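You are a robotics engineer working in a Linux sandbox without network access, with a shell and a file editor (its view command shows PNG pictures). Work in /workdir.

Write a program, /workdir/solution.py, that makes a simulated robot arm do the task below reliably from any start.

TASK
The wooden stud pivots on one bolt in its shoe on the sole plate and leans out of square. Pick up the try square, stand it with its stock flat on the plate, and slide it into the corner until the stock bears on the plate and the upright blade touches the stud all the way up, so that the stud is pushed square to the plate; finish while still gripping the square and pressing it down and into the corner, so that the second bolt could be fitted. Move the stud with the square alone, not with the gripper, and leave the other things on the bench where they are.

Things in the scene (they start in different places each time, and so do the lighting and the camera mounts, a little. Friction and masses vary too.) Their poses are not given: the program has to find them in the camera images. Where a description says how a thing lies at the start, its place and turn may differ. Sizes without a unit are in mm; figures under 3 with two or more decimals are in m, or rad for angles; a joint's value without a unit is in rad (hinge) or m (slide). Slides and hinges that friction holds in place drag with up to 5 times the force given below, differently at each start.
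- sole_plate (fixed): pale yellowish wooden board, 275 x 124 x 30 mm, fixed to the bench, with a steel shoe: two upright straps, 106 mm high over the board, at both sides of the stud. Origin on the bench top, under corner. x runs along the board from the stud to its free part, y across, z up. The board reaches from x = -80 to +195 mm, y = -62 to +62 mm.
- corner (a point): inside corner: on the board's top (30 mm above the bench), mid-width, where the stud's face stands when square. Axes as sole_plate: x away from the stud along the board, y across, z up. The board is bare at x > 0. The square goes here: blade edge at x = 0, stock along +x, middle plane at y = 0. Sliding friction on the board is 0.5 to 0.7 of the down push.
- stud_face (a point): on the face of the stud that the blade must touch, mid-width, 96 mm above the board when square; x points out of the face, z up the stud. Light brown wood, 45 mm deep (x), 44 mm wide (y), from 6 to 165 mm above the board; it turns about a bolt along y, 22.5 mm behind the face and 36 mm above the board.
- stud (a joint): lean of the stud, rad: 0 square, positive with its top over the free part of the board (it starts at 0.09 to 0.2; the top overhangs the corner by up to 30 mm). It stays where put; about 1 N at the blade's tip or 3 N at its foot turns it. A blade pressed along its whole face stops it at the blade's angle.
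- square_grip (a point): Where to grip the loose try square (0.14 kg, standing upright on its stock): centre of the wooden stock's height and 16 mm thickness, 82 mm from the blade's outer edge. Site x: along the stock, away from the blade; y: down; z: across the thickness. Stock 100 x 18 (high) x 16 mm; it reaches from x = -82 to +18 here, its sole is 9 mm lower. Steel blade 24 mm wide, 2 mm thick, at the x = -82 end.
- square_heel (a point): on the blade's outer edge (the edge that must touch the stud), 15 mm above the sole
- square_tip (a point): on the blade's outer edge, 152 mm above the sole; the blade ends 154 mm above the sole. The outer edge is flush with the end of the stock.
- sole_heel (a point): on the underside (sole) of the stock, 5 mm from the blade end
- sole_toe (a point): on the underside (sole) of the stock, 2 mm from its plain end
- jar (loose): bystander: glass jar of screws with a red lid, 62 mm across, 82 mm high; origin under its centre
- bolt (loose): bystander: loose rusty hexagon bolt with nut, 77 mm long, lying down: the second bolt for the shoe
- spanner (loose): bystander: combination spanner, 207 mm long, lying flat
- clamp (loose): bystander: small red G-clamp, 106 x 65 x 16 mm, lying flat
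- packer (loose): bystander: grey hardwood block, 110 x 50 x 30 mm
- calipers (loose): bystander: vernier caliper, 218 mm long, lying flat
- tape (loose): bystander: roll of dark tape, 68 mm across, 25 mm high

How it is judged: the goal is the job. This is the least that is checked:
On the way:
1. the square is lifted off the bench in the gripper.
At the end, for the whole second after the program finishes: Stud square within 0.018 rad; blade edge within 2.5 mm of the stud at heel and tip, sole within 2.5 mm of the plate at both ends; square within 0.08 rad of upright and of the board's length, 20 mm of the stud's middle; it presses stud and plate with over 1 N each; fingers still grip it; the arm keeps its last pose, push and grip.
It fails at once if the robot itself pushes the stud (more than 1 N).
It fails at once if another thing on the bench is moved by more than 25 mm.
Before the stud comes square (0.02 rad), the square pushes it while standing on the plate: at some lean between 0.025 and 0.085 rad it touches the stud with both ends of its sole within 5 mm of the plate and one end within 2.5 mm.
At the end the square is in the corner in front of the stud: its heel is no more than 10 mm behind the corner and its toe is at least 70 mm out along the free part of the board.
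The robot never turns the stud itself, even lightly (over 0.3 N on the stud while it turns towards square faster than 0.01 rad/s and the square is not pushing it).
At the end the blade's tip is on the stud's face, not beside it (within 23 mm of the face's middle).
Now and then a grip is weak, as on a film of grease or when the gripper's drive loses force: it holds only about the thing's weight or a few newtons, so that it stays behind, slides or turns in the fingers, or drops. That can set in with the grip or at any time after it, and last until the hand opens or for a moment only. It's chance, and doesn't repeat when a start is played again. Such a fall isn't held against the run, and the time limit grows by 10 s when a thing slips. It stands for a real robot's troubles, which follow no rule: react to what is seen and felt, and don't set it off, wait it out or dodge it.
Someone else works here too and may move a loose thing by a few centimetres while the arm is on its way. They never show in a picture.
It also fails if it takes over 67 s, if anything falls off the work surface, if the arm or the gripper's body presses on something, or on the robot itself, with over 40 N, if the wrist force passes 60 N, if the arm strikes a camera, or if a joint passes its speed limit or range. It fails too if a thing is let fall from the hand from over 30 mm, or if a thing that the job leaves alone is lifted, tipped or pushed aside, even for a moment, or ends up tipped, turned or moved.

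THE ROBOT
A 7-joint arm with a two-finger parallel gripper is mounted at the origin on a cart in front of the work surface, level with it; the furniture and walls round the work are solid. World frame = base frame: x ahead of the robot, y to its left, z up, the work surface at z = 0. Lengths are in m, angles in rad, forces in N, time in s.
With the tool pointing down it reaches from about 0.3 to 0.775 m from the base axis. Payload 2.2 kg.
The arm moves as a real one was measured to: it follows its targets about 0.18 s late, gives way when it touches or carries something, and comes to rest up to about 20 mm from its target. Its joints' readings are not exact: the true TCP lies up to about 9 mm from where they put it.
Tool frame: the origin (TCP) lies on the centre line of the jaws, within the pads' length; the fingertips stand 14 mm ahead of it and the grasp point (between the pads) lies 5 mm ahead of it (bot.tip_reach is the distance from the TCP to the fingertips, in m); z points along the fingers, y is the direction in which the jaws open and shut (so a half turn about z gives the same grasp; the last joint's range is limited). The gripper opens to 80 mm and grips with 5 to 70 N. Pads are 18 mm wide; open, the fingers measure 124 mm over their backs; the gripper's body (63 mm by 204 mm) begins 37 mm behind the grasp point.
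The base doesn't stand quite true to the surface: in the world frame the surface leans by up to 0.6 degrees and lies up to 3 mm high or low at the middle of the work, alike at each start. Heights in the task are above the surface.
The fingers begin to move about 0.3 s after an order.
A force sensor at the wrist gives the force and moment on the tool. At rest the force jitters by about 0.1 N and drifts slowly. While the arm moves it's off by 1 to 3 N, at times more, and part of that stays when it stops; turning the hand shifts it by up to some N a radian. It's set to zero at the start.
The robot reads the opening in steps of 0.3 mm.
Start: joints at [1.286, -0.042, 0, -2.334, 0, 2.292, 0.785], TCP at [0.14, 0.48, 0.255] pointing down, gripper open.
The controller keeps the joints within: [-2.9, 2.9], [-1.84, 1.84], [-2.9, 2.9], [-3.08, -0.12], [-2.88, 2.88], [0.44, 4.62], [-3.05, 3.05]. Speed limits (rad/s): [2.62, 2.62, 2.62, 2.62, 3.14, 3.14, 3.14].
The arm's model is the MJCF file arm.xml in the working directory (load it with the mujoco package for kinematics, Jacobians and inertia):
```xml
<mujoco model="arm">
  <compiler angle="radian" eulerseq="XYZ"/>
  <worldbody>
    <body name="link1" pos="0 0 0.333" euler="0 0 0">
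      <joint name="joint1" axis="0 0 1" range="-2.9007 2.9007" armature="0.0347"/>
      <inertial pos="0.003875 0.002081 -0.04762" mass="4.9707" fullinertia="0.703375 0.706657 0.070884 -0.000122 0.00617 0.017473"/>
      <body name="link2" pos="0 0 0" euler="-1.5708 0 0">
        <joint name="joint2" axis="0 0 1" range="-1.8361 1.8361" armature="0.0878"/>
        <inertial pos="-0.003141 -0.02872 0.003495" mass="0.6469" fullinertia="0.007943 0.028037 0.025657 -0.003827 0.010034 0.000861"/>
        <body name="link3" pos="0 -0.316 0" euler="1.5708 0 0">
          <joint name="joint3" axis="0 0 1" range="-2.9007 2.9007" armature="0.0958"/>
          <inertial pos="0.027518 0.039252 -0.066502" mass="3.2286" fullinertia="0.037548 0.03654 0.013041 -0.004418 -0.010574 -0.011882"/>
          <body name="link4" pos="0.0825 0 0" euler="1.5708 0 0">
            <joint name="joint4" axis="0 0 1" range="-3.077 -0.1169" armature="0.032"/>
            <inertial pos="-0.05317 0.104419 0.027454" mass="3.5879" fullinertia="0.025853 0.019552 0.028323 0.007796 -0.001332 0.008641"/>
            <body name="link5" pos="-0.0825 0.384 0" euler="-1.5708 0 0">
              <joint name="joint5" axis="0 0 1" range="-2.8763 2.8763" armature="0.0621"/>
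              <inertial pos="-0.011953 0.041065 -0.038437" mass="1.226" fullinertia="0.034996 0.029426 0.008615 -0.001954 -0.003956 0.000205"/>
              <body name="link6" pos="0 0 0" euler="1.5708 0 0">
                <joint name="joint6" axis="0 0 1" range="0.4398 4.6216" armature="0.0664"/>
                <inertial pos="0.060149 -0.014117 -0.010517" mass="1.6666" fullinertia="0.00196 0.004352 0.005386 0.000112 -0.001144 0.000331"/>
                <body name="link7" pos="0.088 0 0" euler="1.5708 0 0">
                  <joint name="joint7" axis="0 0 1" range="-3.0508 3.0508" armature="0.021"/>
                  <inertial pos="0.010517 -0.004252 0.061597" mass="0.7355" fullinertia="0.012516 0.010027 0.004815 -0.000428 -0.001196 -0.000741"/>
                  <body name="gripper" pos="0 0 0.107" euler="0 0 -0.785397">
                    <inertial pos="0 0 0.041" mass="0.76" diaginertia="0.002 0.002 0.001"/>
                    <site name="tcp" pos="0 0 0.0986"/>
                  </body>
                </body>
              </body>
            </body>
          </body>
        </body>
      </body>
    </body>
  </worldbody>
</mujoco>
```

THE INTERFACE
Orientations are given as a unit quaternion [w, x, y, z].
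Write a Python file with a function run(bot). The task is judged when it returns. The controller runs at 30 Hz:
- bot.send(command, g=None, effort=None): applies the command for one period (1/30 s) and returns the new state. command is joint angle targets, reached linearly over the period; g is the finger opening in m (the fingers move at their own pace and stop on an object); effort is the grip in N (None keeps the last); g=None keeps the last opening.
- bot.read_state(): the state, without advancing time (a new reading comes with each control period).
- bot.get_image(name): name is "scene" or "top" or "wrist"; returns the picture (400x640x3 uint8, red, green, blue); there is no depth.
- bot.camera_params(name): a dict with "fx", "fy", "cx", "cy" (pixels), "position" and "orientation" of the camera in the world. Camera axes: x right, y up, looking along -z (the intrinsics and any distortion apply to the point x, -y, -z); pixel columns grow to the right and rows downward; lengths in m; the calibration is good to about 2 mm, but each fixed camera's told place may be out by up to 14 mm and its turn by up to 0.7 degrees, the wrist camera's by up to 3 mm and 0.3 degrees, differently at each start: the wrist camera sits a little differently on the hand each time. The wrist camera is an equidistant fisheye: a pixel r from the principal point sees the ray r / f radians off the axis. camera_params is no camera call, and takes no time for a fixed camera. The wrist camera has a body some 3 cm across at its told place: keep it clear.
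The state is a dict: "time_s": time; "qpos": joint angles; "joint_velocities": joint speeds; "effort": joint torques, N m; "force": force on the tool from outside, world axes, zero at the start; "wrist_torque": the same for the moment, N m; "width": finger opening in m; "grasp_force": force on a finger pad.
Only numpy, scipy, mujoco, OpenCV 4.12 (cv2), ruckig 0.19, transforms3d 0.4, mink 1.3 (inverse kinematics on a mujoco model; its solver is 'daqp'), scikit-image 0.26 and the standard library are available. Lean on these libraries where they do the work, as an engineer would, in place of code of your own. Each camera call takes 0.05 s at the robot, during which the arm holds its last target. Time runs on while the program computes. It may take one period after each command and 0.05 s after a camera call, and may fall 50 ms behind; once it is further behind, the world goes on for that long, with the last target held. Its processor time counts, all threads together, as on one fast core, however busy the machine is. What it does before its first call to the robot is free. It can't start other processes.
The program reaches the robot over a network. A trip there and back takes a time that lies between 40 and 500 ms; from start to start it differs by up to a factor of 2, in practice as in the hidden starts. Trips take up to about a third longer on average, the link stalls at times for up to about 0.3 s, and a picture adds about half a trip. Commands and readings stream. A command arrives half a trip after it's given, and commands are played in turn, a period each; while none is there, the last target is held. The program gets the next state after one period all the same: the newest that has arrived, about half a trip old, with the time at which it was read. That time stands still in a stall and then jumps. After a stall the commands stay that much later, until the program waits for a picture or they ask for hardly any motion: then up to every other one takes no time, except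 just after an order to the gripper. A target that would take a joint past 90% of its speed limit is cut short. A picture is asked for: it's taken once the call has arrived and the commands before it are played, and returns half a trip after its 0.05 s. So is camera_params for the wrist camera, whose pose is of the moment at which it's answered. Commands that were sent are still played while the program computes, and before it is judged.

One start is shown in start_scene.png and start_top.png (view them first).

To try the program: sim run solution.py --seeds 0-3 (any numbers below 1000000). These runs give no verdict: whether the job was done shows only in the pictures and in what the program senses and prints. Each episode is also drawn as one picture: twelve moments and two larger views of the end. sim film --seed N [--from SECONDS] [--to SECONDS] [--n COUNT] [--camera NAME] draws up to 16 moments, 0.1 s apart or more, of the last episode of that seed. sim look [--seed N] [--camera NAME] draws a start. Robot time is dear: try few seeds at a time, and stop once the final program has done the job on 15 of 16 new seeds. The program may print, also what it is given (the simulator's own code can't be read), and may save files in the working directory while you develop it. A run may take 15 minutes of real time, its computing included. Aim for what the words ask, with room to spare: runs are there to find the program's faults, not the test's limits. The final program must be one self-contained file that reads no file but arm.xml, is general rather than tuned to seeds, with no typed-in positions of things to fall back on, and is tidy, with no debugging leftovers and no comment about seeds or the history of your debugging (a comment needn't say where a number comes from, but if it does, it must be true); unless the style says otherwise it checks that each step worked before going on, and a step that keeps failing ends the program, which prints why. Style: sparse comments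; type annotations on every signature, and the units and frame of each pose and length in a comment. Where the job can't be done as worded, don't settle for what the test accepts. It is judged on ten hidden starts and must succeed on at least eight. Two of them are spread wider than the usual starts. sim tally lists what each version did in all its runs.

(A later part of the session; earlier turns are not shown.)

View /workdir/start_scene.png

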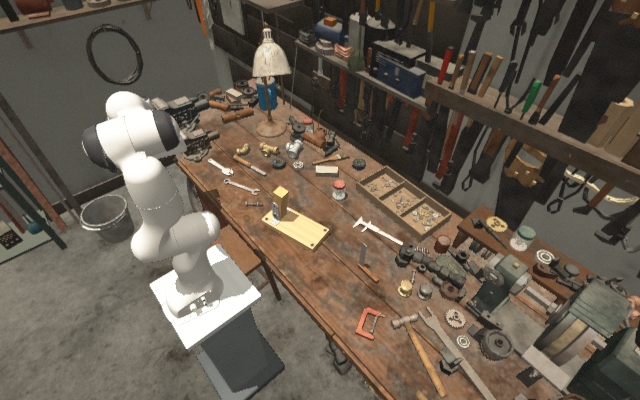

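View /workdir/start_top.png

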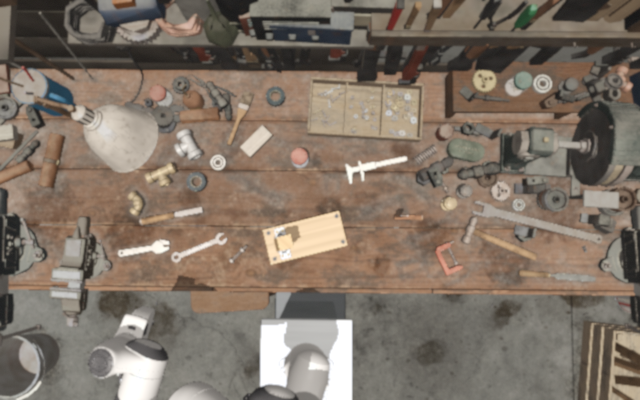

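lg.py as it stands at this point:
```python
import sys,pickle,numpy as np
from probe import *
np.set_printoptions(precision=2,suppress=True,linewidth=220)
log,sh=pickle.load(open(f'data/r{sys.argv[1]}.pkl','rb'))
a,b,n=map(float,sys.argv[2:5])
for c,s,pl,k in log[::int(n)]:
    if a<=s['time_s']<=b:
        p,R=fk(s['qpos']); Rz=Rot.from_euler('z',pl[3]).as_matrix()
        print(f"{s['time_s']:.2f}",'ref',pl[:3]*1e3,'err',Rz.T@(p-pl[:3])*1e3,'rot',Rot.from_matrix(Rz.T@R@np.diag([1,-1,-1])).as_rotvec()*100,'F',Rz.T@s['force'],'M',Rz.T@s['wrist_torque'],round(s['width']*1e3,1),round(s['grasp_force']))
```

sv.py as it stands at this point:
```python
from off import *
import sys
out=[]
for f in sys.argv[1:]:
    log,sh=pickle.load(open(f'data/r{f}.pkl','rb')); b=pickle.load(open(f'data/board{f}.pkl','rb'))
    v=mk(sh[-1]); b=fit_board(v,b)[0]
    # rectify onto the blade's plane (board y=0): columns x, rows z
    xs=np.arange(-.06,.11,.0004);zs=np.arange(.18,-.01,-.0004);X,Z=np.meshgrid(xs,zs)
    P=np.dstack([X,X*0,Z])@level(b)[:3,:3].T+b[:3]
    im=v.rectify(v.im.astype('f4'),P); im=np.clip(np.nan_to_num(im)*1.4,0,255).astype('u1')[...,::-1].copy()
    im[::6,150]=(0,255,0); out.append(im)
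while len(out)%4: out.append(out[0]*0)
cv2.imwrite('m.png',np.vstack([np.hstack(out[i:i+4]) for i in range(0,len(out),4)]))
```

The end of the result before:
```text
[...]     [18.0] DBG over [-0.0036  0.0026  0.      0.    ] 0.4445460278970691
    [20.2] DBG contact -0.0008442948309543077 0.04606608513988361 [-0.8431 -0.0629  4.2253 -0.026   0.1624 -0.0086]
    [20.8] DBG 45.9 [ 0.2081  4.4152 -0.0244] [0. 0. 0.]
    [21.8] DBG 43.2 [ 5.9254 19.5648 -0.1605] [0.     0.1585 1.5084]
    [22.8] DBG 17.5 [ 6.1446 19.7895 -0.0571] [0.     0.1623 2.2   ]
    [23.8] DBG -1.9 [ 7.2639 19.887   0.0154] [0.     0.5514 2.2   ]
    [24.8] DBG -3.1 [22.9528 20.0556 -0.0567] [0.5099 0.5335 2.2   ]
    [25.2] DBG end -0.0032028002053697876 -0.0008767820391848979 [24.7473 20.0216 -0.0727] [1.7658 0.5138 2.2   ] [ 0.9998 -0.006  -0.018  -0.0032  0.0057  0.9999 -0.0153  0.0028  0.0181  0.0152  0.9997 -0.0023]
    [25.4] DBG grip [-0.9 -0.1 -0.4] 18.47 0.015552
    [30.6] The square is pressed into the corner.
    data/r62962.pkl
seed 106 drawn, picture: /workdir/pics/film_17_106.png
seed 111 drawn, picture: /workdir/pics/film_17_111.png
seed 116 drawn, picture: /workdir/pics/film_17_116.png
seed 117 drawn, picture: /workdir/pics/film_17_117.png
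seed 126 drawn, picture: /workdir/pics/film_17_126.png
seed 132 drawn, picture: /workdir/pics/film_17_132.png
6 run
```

```bash
cd /workdir; python lg.py 41778 22.9 25 3; echo; python lg.py 41778 35 39.8 4;echo;  python lg.py 19113 12 14 2; echo; python lg.py 19113 18.6 20.3 3; echo; python lg.py 33451 7.3 14.8 6; python sv.py 11208 83635 41778 19113 33451 62962
```

View /workdir/m.png

```text
22.97 ref [625.03  20.3   60.93] err [-0.59  0.74  2.64] rot [ 0.09 -0.9   0.34] F [-0.29 -1.73  2.11] M [-0.07  0.28  0.05] 15.6 70
23.06 ref [625.03  20.3   60.93] err [-0.5   1.05  2.84] rot [ 0.15 -0.92  0.37] F [-0.39 -1.6   1.34] M [-0.08  0.25  0.05] 15.6 70
23.17 ref [625.03  20.3   60.93] err [-0.4   1.39  3.12] rot [ 0.22 -0.94  0.38] F [-0.18 -1.25  1.13] M [-0.01  0.17  0.04] 15.6 70
23.26 ref [625.03  20.3   60.95] err [-0.4   1.38  3.07] rot [ 0.22 -0.94  0.38] F [-0.11 -1.31  1.1 ] M [-0.01  0.15  0.03] 15.6 70
23.37 ref [625.03  20.3   61.21] err [-0.41  1.38  2.81] rot [ 0.22 -0.94  0.38] F [-0.01 -1.34  1.1 ] M [-0.01  0.15  0.04] 15.6 70
23.46 ref [625.03  20.3   61.82] err [-0.4   1.38  2.2 ] rot [ 0.22 -0.94  0.38] F [-0.09 -1.3   1.14] M [-0.01  0.16  0.04] 15.6 70
23.57 ref [625.03  20.3   62.63] err [-0.41  1.36  1.33] rot [ 0.21 -0.94  0.38] F [ 0.15 -1.12  1.36] M [0.01 0.12 0.03] 15.6 70
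23.66 ref [625.03  20.3   63.39] err [-0.37  1.19  0.26] rot [ 0.16 -0.92  0.36] F [ 0.64 -0.54  2.14] M [ 0.17  0.1  -0.01] 15.6 70
23.76 ref [625.03  20.3   63.89] err [-0.29  0.5  -1.47] rot [-0.07 -0.86  0.32] F [0.57 0.47 5.47] M [ 0.41  0.25 -0.1 ] 15.6 70
23.87 ref [625.03  20.3   64.04] err [-0.13 -0.5  -3.5 ] rot [-0.36 -0.73  0.19] F [0.98 1.42 9.49] M [ 0.59  0.51 -0.16] 15.6 70
23.96 ref [624.97  20.29  63.63] err [ 0.04 -1.5  -4.61] rot [-0.62 -0.62  0.05] F [ 1.26  1.3  10.19] M [ 0.59  0.45 -0.16] 15.6 70
24.07 ref [624.77  20.28  62.23] err [ 0.19 -3.08 -5.78] rot [-1.08 -0.49 -0.13] F [ 1.26  1.08 12.38] M [ 0.61  0.49 -0.16] 15.6 70
24.16 ref [624.57  20.26  60.88] err [ 0.31 -2.86 -4.49] rot [-1.06 -0.48 -0.23] F [ 0.2  -0.17 13.39] M [ 0.21  0.67 -0.09] 15.6 70
24.26 ref [624.52  20.26  60.54] err [ 0.5  -2.18 -3.85] rot [-0.75 -0.57 -0.03] F [-0.99 -2.06  9.66] M [-0.23  0.94  0.08] 15.6 70
24.37 ref [624.52  20.26  60.54] err [ 0.72 -1.11 -2.4 ] rot [-0.3  -0.67  0.31] F [-1.16 -1.62  4.5 ] M [-0.15  0.61  0.08] 15.6 70
24.47 ref [624.52  20.26  60.54] err [ 0.99 -0.23 -0.82] rot [ 0.06 -0.78  0.33] F [-0.42 -1.18  1.57] M [-0.01  0.18  0.04] 15.6 70
24.56 ref [624.52  20.26  58.2 ] err [ 1.02 -0.09  1.58] rot [ 0.12 -0.8   0.33] F [-0.2  -1.17  1.3 ] M [-0.02  0.17  0.05] 15.6 70
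24.66 ref [624.52  20.26  54.7 ] err [ 1.03 -0.08  5.08] rot [ 0.13 -0.8   0.33] F [-0.19 -1.33  1.05] M [-0.03  0.19  0.04] 15.6 70
24.77 ref [624.52  20.26  51.2 ] err [ 1.09 -0.04  7.77] rot [ 0.19 -0.82  0.32] F [ 0.78 -2.1   3.67] M [-0.21  0.13  0.1 ] 15.6 70
24.86 ref [624.52  20.26  48.87] err [1.2  0.3  9.63] rot [ 0.23 -0.84  0.39] F [-0.46 -2.17  4.72] M [-0.26  0.44  0.12] 15.6 70
24.96 ref [624.52  20.26  48.87] err [1.3  0.6  8.89] rot [ 0.26 -0.85  0.44] F [ 0.34 -0.96  0.43] M [ 0.04 -0.07  0.03] 15.8 5

35.17 ref [628.76  19.46  54.97] err [-0.6   0.04 -0.93] rot [ 0.07 -0.84  0.24] F [-0.13 -0.58 -0.11] M [ 0.14 -0.03 -0.01] 15.6 69
35.31 ref [629.19  18.22  57.27] err [-1.91  0.05 -3.2 ] rot [ 0.07 -0.84  0.24] F [-0.11 -0.38 -0.55] M [ 0.16 -0.05 -0.01] 15.6 69
35.44 ref [630.27  15.07  63.09] err [-4.91  0.36 -7.8 ] rot [ 0.18 -0.89  0.21] F [-0.44 -1.05 -1.29] M [ 0.09 -0.01  0.  ] 15.8 37
35.57 ref [631.17  12.43  67.97] err [-5.56  0.45 -8.18] rot [ 0.24 -0.92  0.16] F [-0.57 -1.04 -1.36] M [0.1  0.   0.01] 15.8 37
35.71 ref [631.35  11.9   68.94] err [-1.68  0.39 -1.99] rot [ 0.25 -0.92  0.12] F [ 0.33 -0.56 -0.9 ] M [ 0.09 -0.11 -0.  ] 15.6 70
35.84 ref [631.35  11.9   68.94] err [0.49 0.72 0.77] rot [ 0.28 -0.94  0.09] F [ 0.39 -0.69 -1.32] M [ 0.12 -0.12  0.01] 15.6 70
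36.15 ref [631.13  12.19  69.02] err [0.83 0.73 0.65] rot [ 0.23 -0.92  0.1 ] F [-0.03 -0.8  -1.62] M [ 0.1  -0.08  0.  ] 15.6 70
36.28 ref [628.25  16.03  70.05] err [ 5.38  2.22 -0.38] rot [ 0.23 -0.92  0.22] F [ 0.   -0.96 -1.61] M [ 0.09 -0.08  0.01] 15.6 70
36.42 ref [625.29  19.96  71.1 ] err [ 8.36  2.78 -1.64] rot [ 0.08 -0.87  0.37] F [ 0.2  -0.7  -1.13] M [ 0.1  -0.15  0.01] 15.6 70
36.42 ref [625.03  20.3   71.19] err [ 8.46  2.78 -1.74] rot [ 0.07 -0.87  0.37] F [ 0.5  -0.59 -1.07] M [ 0.1  -0.14  0.01] 15.6 70
36.68 ref [625.03  20.3   71.19] err [-1.29 -0.34 -1.19] rot [ 0.   -0.83  0.2 ] F [-0.33 -0.89 -1.32] M [ 0.09 -0.03 -0.  ] 15.6 70
37.18 ref [625.03  20.3   68.99] err [-0.67 -0.84  0.97] rot [-0.01 -0.9   0.09] F [-0.12 -0.67 -1.38] M [ 0.09 -0.07  0.01] 15.6 70
37.30 ref [625.03  20.3   66.06] err [-0.68 -0.87  3.51] rot [-0.   -0.9   0.09] F [-0.06 -0.57 -1.1 ] M [ 0.11 -0.08  0.01] 15.6 70
37.45 ref [625.03  20.3   63.13] err [-0.73 -1.05  2.94] rot [ 0.01 -0.9   0.09] F [-0.13 -1.05 -1.44] M [ 0.08 -0.07  0.01] 15.6 70
37.58 ref [625.03  20.3   60.19] err [-0.51 -0.29  2.69] rot [ 0.  -0.9  0.1] F [ 0.06 -0.63 -1.55] M [ 0.11 -0.08  0.  ] 15.6 70
37.72 ref [625.03  20.3   57.26] err [-0.29  0.38  2.69] rot [ 0.02 -0.92  0.1 ] F [ 0.33 -1.75  1.85] M [-0.13  0.16  0.08] 15.6 70
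37.85 ref [625.03  20.3   57.26] err [-0.12  0.94  2.84] rot [ 0.11 -0.94  0.1 ] F [-0.15 -1.27  1.66] M [-0.05  0.21  0.05] 15.6 70
37.98 ref [625.03  20.3   57.26] err [-0.04  1.22  2.98] rot [ 0.18 -0.96  0.1 ] F [-0.28 -1.07  1.1 ] M [-0.01  0.18  0.05] 15.6 70
38.11 ref [625.03  20.3   55.06] err [-0.03  1.26  5.21] rot [ 0.18 -0.97  0.1 ] F [-0.24 -1.18  1.08] M [-0.02  0.16  0.04] 15.6 70
38.25 ref [625.03  20.3   52.13] err [-0.04  1.23  8.06] rot [ 0.17 -0.96  0.1 ] F [-0.14 -0.92  1.66] M [-0.02  0.15  0.05] 15.6 70
38.38 ref [625.03  20.3   52.13] err [0.12 1.35 7.  ] rot [ 0.25 -0.99  0.09] F [ 0.49 -2.26  4.85] M [-0.29  0.3   0.13] 15.6 70
38.52 ref [625.03  20.3   52.13] err [0.16 1.51 7.09] rot [ 0.28 -1.    0.09] F [-0.22 -2.33  4.16] M [-0.27  0.44  0.12] 15.6 70
38.63 ref [625.03  20.3   52.18] err [0.21 1.71 7.21] rot [ 0.32 -1.02  0.09] F [-0.69 -1.8   3.94] M [-0.15  0.49  0.08] 15.6 70
38.77 ref [625.03  20.3   53.17] err [0.22 1.71 6.22] rot [ 0.32 -1.02  0.09] F [-0.59 -1.8   3.86] M [-0.16  0.48  0.08] 15.6 70
38.92 ref [625.03  20.3   55.39] err [0.22 1.71 3.99] rot [ 0.32 -1.02  0.09] F [-0.59 -1.81  3.96] M [-0.16  0.48  0.08] 15.6 70
39.04 ref [625.03  20.3   57.79] err [0.12 1.36 1.39] rot [ 0.19 -0.98  0.09] F [0.98 0.37 4.62] M [ 0.28  0.17 -0.05] 15.6 70
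39.17 ref [625.03  20.3   59.13] err [-0.27 -0.42 -1.36] rot [-0.18 -0.88 -0.03] F [1.48 1.2  8.93] M [ 0.52  0.42 -0.15] 15.6 70
39.32 ref [625.03  20.3   59.3 ] err [-0.54 -2.4  -3.18] rot [-0.59 -0.77 -0.19] F [ 1.62  1.48 10.51] M [ 0.59  0.49 -0.16] 15.6 70
39.43 ref [624.48  20.24  58.57] err [-0.51 -3.51 -4.47] rot [-1.   -0.69 -0.21] F [ 1.54  1.09 12.88] M [ 0.51  0.38 -0.13] 15.6 70
39.58 ref [623.08  20.09  56.76] err [-0.19 -2.08 -2.63] rot [-0.98 -0.7  -0.1 ] F [ 1.2   0.34 14.24] M [ 0.3   0.52 -0.13] 15.6 70
39.72 ref [622.59  20.03  56.12] err [ 0.08 -1.   -1.45] rot [-0.67 -0.79 -0.06] F [-0.93 -2.19  8.33] M [-0.26  0.9   0.1 ] 15.6 70

12.00 ref [ 503.89 -306.91   30.26] err [-0.15 -0.65 -1.25] rot [ 0.04 -0.61 -0.08] F [-0.46 -1.18 -0.04] M [ 0.13 -0.02  0.01] 50.1 0
12.05 ref [ 503.89 -306.91   30.26] err [-0.15 -0.65 -1.25] rot [ 0.04 -0.61 -0.08] F [-0.46 -1.28 -0.03] M [ 0.13 -0.02  0.01] 50.1 0
12.13 ref [ 503.89 -306.91   30.26] err [-0.15 -0.66 -1.26] rot [ 0.04 -0.61 -0.08] F [-0.48 -1.18 -0.05] M [ 0.13 -0.02  0.01] 50.1 0
12.18 ref [ 503.89 -306.91   30.26] err [-0.15 -0.66 -1.25] rot [ 0.04 -0.61 -0.08] F [-0.47 -1.3   0.02] M [ 0.13 -0.03  0.01] 48.4 0
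12.27 ref [ 503.89 -306.91   30.26] err [-0.15 -0.65 -1.25] rot [ 0.04 -0.61 -0.08] F [-0.4  -1.12 -0.08] M [ 0.13 -0.03  0.01] 41.5 0
12.32 ref [ 503.89 -306.91   30.26] err [-0.15 -0.65 -1.25] rot [ 0.04 -0.61 -0.08] F [-0.47 -1.12 -0.03] M [ 0.13 -0.02  0.01] 36.0 0
12.39 ref [ 503.89 -306.91   30.26] err [-0.15 -0.65 -1.25] rot [ 0.04 -0.61 -0.08] F [-0.55 -1.21 -0.04] M [ 0.13 -0.02  0.01] 29.4 0
12.47 ref [ 503.89 -306.91   30.26] err [-0.14 -0.66 -1.25] rot [ 0.04 -0.61 -0.08] F [-0.46 -1.16  0.05] M [ 0.12 -0.03  0.01] 21.9 0
12.53 ref [ 503.89 -306.91   30.26] err [-0.13 -0.58 -1.21] rot [ 0.08 -0.62 -0.08] F [-0.27 -1.34  0.26] M [ 0.06 -0.01  0.13] 15.6 62
12.81 ref [ 503.89 -306.91   30.49] err [-0.13 -0.59 -1.41] rot [ 0.11 -0.63 -0.04] F [-0.37 -0.93 -0.28] M [ 0.19 -0.03 -0.01] 15.6 49
12.85 ref [ 503.89 -306.91   31.77] err [-0.14 -0.59 -2.7 ] rot [ 0.11 -0.62 -0.04] F [-0.32 -0.86 -0.29] M [ 0.19 -0.03 -0.  ] 15.6 49
12.85 ref [ 503.89 -306.91   34.45] err [-0.14 -0.59 -5.38] rot [ 0.11 -0.62 -0.04] F [-0.32 -0.86 -0.29] M [ 0.19 -0.03 -0.  ] 15.6 49
12.85 ref [ 503.89 -306.91   38.28] err [-0.14 -0.59 -9.2 ] rot [ 0.11 -0.62 -0.04] F [-0.32 -0.86 -0.29] M [ 0.19 -0.03 -0.  ] 15.6 49
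13.07 ref [ 503.89 -306.91   42.63] err [ -0.02  -0.04 -12.05] rot [ 0.34 -0.67 -0.04] F [-0.53 -1.11 -1.36] M [ 0.12 -0.05  0.01] 15.6 49
13.13 ref [ 503.89 -306.91   46.74] err [  0.03   0.21 -15.14] rot [ 0.47 -0.7  -0.04] F [-0.43 -1.06 -1.04] M [ 0.12 -0.03  0.01] 15.6 49
13.19 ref [ 503.89 -306.91   49.9 ] err [  0.06   0.37 -17.41] rot [ 0.58 -0.72 -0.04] F [-0.54 -1.18 -1.05] M [ 0.13 -0.03  0.  ] 15.6 49
13.28 ref [ 503.89 -306.91   51.71] err [  0.03   0.27 -17.79] rot [ 0.55 -0.71 -0.04] F [-0.31 -1.12 -1.75] M [ 0.14 -0.04  0.01] 15.6 49
13.34 ref [ 503.89 -306.91   52.25] err [ -0.01   0.13 -15.97] rot [ 0.43 -0.68 -0.05] F [-0.35 -1.21 -2.25] M [ 0.14 -0.12  0.01] 15.3 70
13.41 ref [ 503.89 -306.91   52.26] err [ -0.04   0.02 -12.46] rot [ 0.33 -0.65 -0.05] F [-0.56 -1.2  -2.21] M [ 0.13 -0.08  0.02] 15.3 70
13.46 ref [ 503.89 -306.91   52.26] err [-0.05  0.01 -9.33] rot [ 0.29 -0.64 -0.06] F [-0.92 -1.35 -1.78] M [ 0.13 -0.09  0.01] 15.3 70
13.54 ref [ 503.89 -306.91   52.26] err [-0.06  0.06 -4.18] rot [ 0.28 -0.62 -0.06] F [-0.75 -1.34 -1.01] M [ 0.13 -0.1   0.01] 15.3 70
13.61 ref [ 503.89 -306.91   52.26] err [-0.07  0.08 -1.16] rot [ 0.29 -0.62 -0.07] F [-0.43 -1.35 -1.25] M [ 0.14 -0.09  0.01] 15.3 70
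13.68 ref [ 503.89 -306.91   52.26] err [-0.08  0.04  0.22] rot [ 0.3  -0.62 -0.07] F [-0.57 -1.24 -1.18] M [ 0.14 -0.09  0.01] 15.3 70

18.69 ref [628.52  42.16  61.59] err [0.45 0.8  3.94] rot [ 0.5  -1.03 -0.03] F [-0.22 -1.88  1.01] M [-0.02  0.03  0.05] 15.3 70
18.79 ref [628.52  42.16  61.59] err [0.42 0.93 3.44] rot [ 0.59 -0.99 -0.07] F [ 0.18 -1.76  1.91] M [-0.04  0.03  0.05] 15.3 70
18.90 ref [628.52  42.16  61.59] err [0.31 1.26 3.47] rot [ 0.7  -0.95 -0.09] F [-0.6  -2.01  1.5 ] M [-0.07  0.13  0.07] 15.3 70
18.99 ref [628.52  42.16  61.6 ] err [0.27 1.34 3.54] rot [ 0.71 -0.94 -0.1 ] F [-0.45 -1.99  1.36] M [-0.07  0.12  0.06] 15.3 70
19.10 ref [628.52  42.16  61.77] err [0.27 1.34 3.36] rot [ 0.71 -0.94 -0.1 ] F [-0.41 -2.13  1.48] M [-0.08  0.11  0.07] 15.3 70
19.20 ref [628.52  42.16  62.33] err [0.27 1.34 2.8 ] rot [ 0.71 -0.94 -0.1 ] F [-0.42 -1.92  1.39] M [-0.07  0.12  0.07] 15.3 70
19.29 ref [628.52  42.16  63.2 ] err [0.27 1.34 1.93] rot [ 0.71 -0.94 -0.1 ] F [-0.42 -2.04  1.28] M [-0.07  0.11  0.07] 15.3 70
19.40 ref [628.52  42.16  64.12] err [0.29 1.27 0.9 ] rot [ 0.69 -0.95 -0.1 ] F [-0.4  -1.68  1.78] M [0.02 0.12 0.04] 15.3 70
19.50 ref [628.52  42.16  64.8 ] err [ 0.45  0.56 -0.71] rot [ 0.41 -1.01 -0.1 ] F [-0.34  0.49  3.69] M [ 0.45  0.25 -0.1 ] 15.3 70
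19.60 ref [628.52  42.16  65.1 ] err [ 0.81 -0.57 -3.1 ] rot [ 0.05 -1.09 -0.13] F [-0.26  0.91  7.54] M [ 0.66  0.55 -0.17] 15.3 70
19.69 ref [628.44  42.07  64.73] err [ 1.17 -1.61 -4.66] rot [-0.3  -1.15 -0.19] F [0.34 0.64 8.11] M [ 0.54  0.37 -0.16] 15.3 70
19.79 ref [628.17  41.78  63.5 ] err [ 1.24 -2.28 -4.72] rot [-0.54 -1.22 -0.16] F [-0.46  1.22 13.39] M [ 0.69  0.61 -0.16] 15.3 70
19.90 ref [627.91  41.5   62.3 ] err [ 0.91 -1.95 -3.48] rot [-0.49 -1.21 -0.12] F [ 0.23 -0.76 13.51] M [ 0.24  0.48 -0.09] 15.3 70
19.99 ref [627.84  41.43  62.  ] err [ 0.71 -1.27 -2.9 ] rot [-0.19 -1.15 -0.1 ] F [ 0.51 -2.84  9.51] M [-0.27  0.39  0.09] 15.3 70
20.10 ref [627.84  41.43  62.  ] err [ 0.46 -0.27 -2.01] rot [ 0.27 -1.02 -0.15] F [-0.63 -2.97  5.45] M [-0.31  0.44  0.14] 15.3 70
20.18 ref [627.84  41.43  62.  ] err [ 0.26  0.5  -0.55] rot [ 0.57 -0.92 -0.18] F [-0.85 -2.05  2.98] M [-0.12  0.32  0.08] 15.3 70
20.30 ref [627.84  41.43  62.  ] err [ 0.2   0.76 -0.02] rot [ 0.67 -0.9  -0.19] F [-0.86 -2.15  1.85] M [-0.1   0.25  0.08] 15.3 70

7.38 ref [ 524.12 -388.51   68.65] err [ 2.83 -0.3  -1.14] rot [ 0.14 -0.63 -0.21] F [ 0.86 -0.87 -0.18] M [-0.01 -0.12 -0.08] 50.1 0
7.58 ref [ 528.7  -381.74   57.11] err [10.26  0.09  8.87] rot [ 0.1  -0.64 -0.58] F [ 3.39 -1.76  1.44] M [-0.02 -0.5  -0.28] 50.1 0
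7.78 ref [ 534.79 -372.72   41.74] err [18.51 -0.93 11.46] rot [-0.04 -0.9  -2.13] F [ 6.29 -3.76  3.01] M [-0.38 -0.94 -0.53] 50.1 0
7.98 ref [ 537.06 -369.37   36.03] err [14.97 -5.57 -0.18] rot [-1.11 -1.12 -2.15] F [ 4.47 -8.66  0.78] M [-0.91 -0.64 -0.38] 50.1 0
8.19 ref [ 537.07 -369.35   36.  ] err [10.85 -7.7  -4.53] rot [-1.72 -1.18 -2.35] F [ 4.76 -9.98  0.51] M [-1.06 -0.57 -0.39] 50.1 0
8.38 ref [ 537.07 -369.35   32.33] err [10.84 -7.78 -1.03] rot [-1.75 -1.18 -2.34] F [  4.88 -11.72   4.1 ] M [-0.99 -0.59 -0.41] 50.1 0
8.57 ref [ 537.07 -369.35   32.33] err [10.81 -7.71 -1.34] rot [-1.68 -1.18 -2.34] F [  4.95 -10.83   2.36] M [-1.  -0.6 -0.4] 50.1 0
8.78 ref [ 537.07 -369.35   30.13] err [10.81 -7.72  0.84] rot [-1.69 -1.18 -2.34] F [  4.92 -11.04   2.82] M [-0.99 -0.59 -0.41] 50.1 0
8.98 ref [ 537.07 -369.35   28.67] err [10.6  -7.74  0.24] rot [-1.51 -1.17 -2.3 ] F [ 3.96 -9.57  2.69] M [-0.77 -0.53 -0.38] 50.1 0
9.18 ref [ 537.07 -369.35   27.93] err [10.4  -7.76  0.17] rot [-1.44 -1.17 -2.27] F [ 4.67 -9.88  2.61] M [-0.83 -0.55 -0.39] 50.1 0
9.38 ref [ 537.07 -369.35   25.  ] err [10.25 -7.82  1.95] rot [-1.36 -1.16 -2.24] F [ 4.28 -8.5   2.42] M [-0.68 -0.49 -0.34] 50.1 0
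9.58 ref [ 537.07 -369.35   25.  ] err [ 9.38 -8.03 -0.91] rot [-1.17 -1.16 -2.09] F [ 4.08 -8.43  2.  ] M [-0.69 -0.47 -0.36] 50.1 0
9.78 ref [ 537.07 -369.35   21.33] err [ 9.38 -8.09  2.57] rot [-1.19 -1.16 -2.09] F [ 3.72 -8.78  3.07] M [-0.65 -0.44 -0.33] 50.1 0
9.98 ref [ 537.07 -369.35   18.4 ] err [ 8.83 -8.11  3.13] rot [-0.98 -1.16 -1.99] F [  4.54 -14.6    9.69] M [-1.7  -0.66 -0.33] 49.8 5
10.18 ref [ 537.07 -369.35   18.4 ] err [ 8.84 -8.09  3.17] rot [-0.97 -1.16 -2.  ] F [  4.44 -13.92   8.68] M [-1.63 -0.67 -0.34] 49.8 5
10.38 ref [ 537.07 -369.35   21.43] err [ 8.84 -8.09  0.13] rot [-0.97 -1.16 -2.  ] F [  4.55 -13.81   8.82] M [-1.64 -0.67 -0.34] 49.8 5
10.58 ref [ 537.07 -369.35   26.06] err [ 8.65 -8.38 -3.88] rot [-1.17 -1.17 -1.97] F [ 3.33 -4.98 -0.93] M [-0.53 -0.37 -0.3 ] 50.1 0
10.69 ref [ 537.07 -369.35   26.06] err [ 8.45 -8.56 -3.71] rot [-1.26 -1.18 -1.93] F [ 3.21 -5.18  0.28] M [-0.44 -0.38 -0.31] 50.1 0
11.20 ref [ 535.34 -370.01   26.06] err [ 6.86 -7.62 -3.71] rot [-1.26 -1.18 -1.94] F [ 3.41 -5.31  0.26] M [-0.45 -0.38 -0.32] 50.1 0
11.40 ref [ 532.95 -370.92   26.06] err [ 4.86 -6.36 -3.66] rot [-1.13 -1.17 -1.49] F [ 1.75 -2.97 -0.54] M [-0.26 -0.21 -0.18] 50.1 0
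11.60 ref [ 532.95 -370.92   26.06] err [ 4.91 -6.26 -3.7 ] rot [-0.95 -1.15 -1.14] F [ 2.54 -3.76 -0.27] M [-0.34 -0.29 -0.24] 50.1 0
11.80 ref [ 532.95 -370.92   26.06] err [ 4.84 -6.26 -3.5 ] rot [-1.1  -1.16 -1.14] F [  4.08 -14.73   4.2 ] M [-1.16 -0.44 -0.3 ] 50.1 0
12.00 ref [ 532.95 -370.92   26.06] err [ 4.42 -7.09 -2.79] rot [-2.06 -1.24 -1.73] F [  3.79 -13.34   3.78] M [-0.98 -0.39 -0.34] 50.1 0
12.20 ref [ 532.95 -370.92   26.06] err [ 4.13 -7.15 -2.52] rot [-2.26 -1.26 -1.9 ] F [  6.24 -23.12   6.28] M [-1.8  -0.66 -0.54] 50.1 0
12.40 ref [ 532.95 -370.92   26.06] err [ 3.57 -8.24 -1.33] rot [-3.45 -1.36 -2.59] F [  5.6  -21.56   4.96] M [-1.72 -0.58 -0.49] 50.1 0
12.60 ref [ 532.95 -370.92   26.06] err [ 3.37 -8.29 -1.07] rot [-3.67 -1.38 -2.74] F [  7.83 -29.93   6.79] M [-2.45 -0.84 -0.69] 50.1 0
12.80 ref [ 532.95 -370.92   26.06] err [ 3.58 -9.4  -0.04] rot [-5.22 -1.55 -3.38] F [  7.51 -24.36   2.77] M [-2.31 -0.79 -0.63] 50.1 0
13.00 ref [ 532.95 -370.92   26.06] err [ 3.65 -9.39 -0.06] rot [-5.22 -1.56 -3.39] F [  7.71 -24.11   2.4 ] M [-2.28 -0.82 -0.66] 50.1 0
13.21 ref [ 532.95 -370.92   26.06] err [ 3.65 -9.39 -0.06] rot [-5.22 -1.56 -3.39] F [  7.83 -24.22   2.49] M [-2.28 -0.82 -0.66] 47.8 0
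13.40 ref [ 532.95 -370.92   26.06] err [ 3.66 -9.39 -0.07] rot [-5.23 -1.56 -3.39] F [  7.8  -24.16   2.52] M [-2.26 -0.82 -0.66] 30.2 0
13.72 ref [ 532.95 -370.92   26.09] err [ 3.67 -9.4  -0.08] rot [-5.25 -1.57 -3.4 ] F [  7.67 -24.11   2.41] M [-2.28 -0.85 -0.66] 16.1 65
13.86 ref [ 532.95 -370.92   32.06] err [ 3.79 -9.51 -6.14] rot [-5.27 -1.58 -3.41] F [  5.55 -16.53   1.1 ] M [-1.75 -0.6  -0.52] 16.1 65
14.12 ref [ 532.95 -370.92   44.28] err [  4.25  -7.91 -16.37] rot [-3.09 -1.36 -2.15] F [ 4.14 -7.66 -4.45] M [-0.85 -0.44 -0.32] 16.1 65
14.32 ref [ 532.95 -370.92   48.06] err [  4.19  -7.34 -10.9 ] rot [-2.25 -1.27 -1.38] F [ 2.69 -5.76 -2.95] M [-0.71 -0.3  -0.19] 16.1 65
14.53 ref [ 532.95 -370.92   48.06] err [ 4.14 -6.97 -4.04] rot [-1.77 -1.21 -1.02] F [ 2.08 -4.92 -1.89] M [-0.54 -0.28 -0.18] 16.1 65
```

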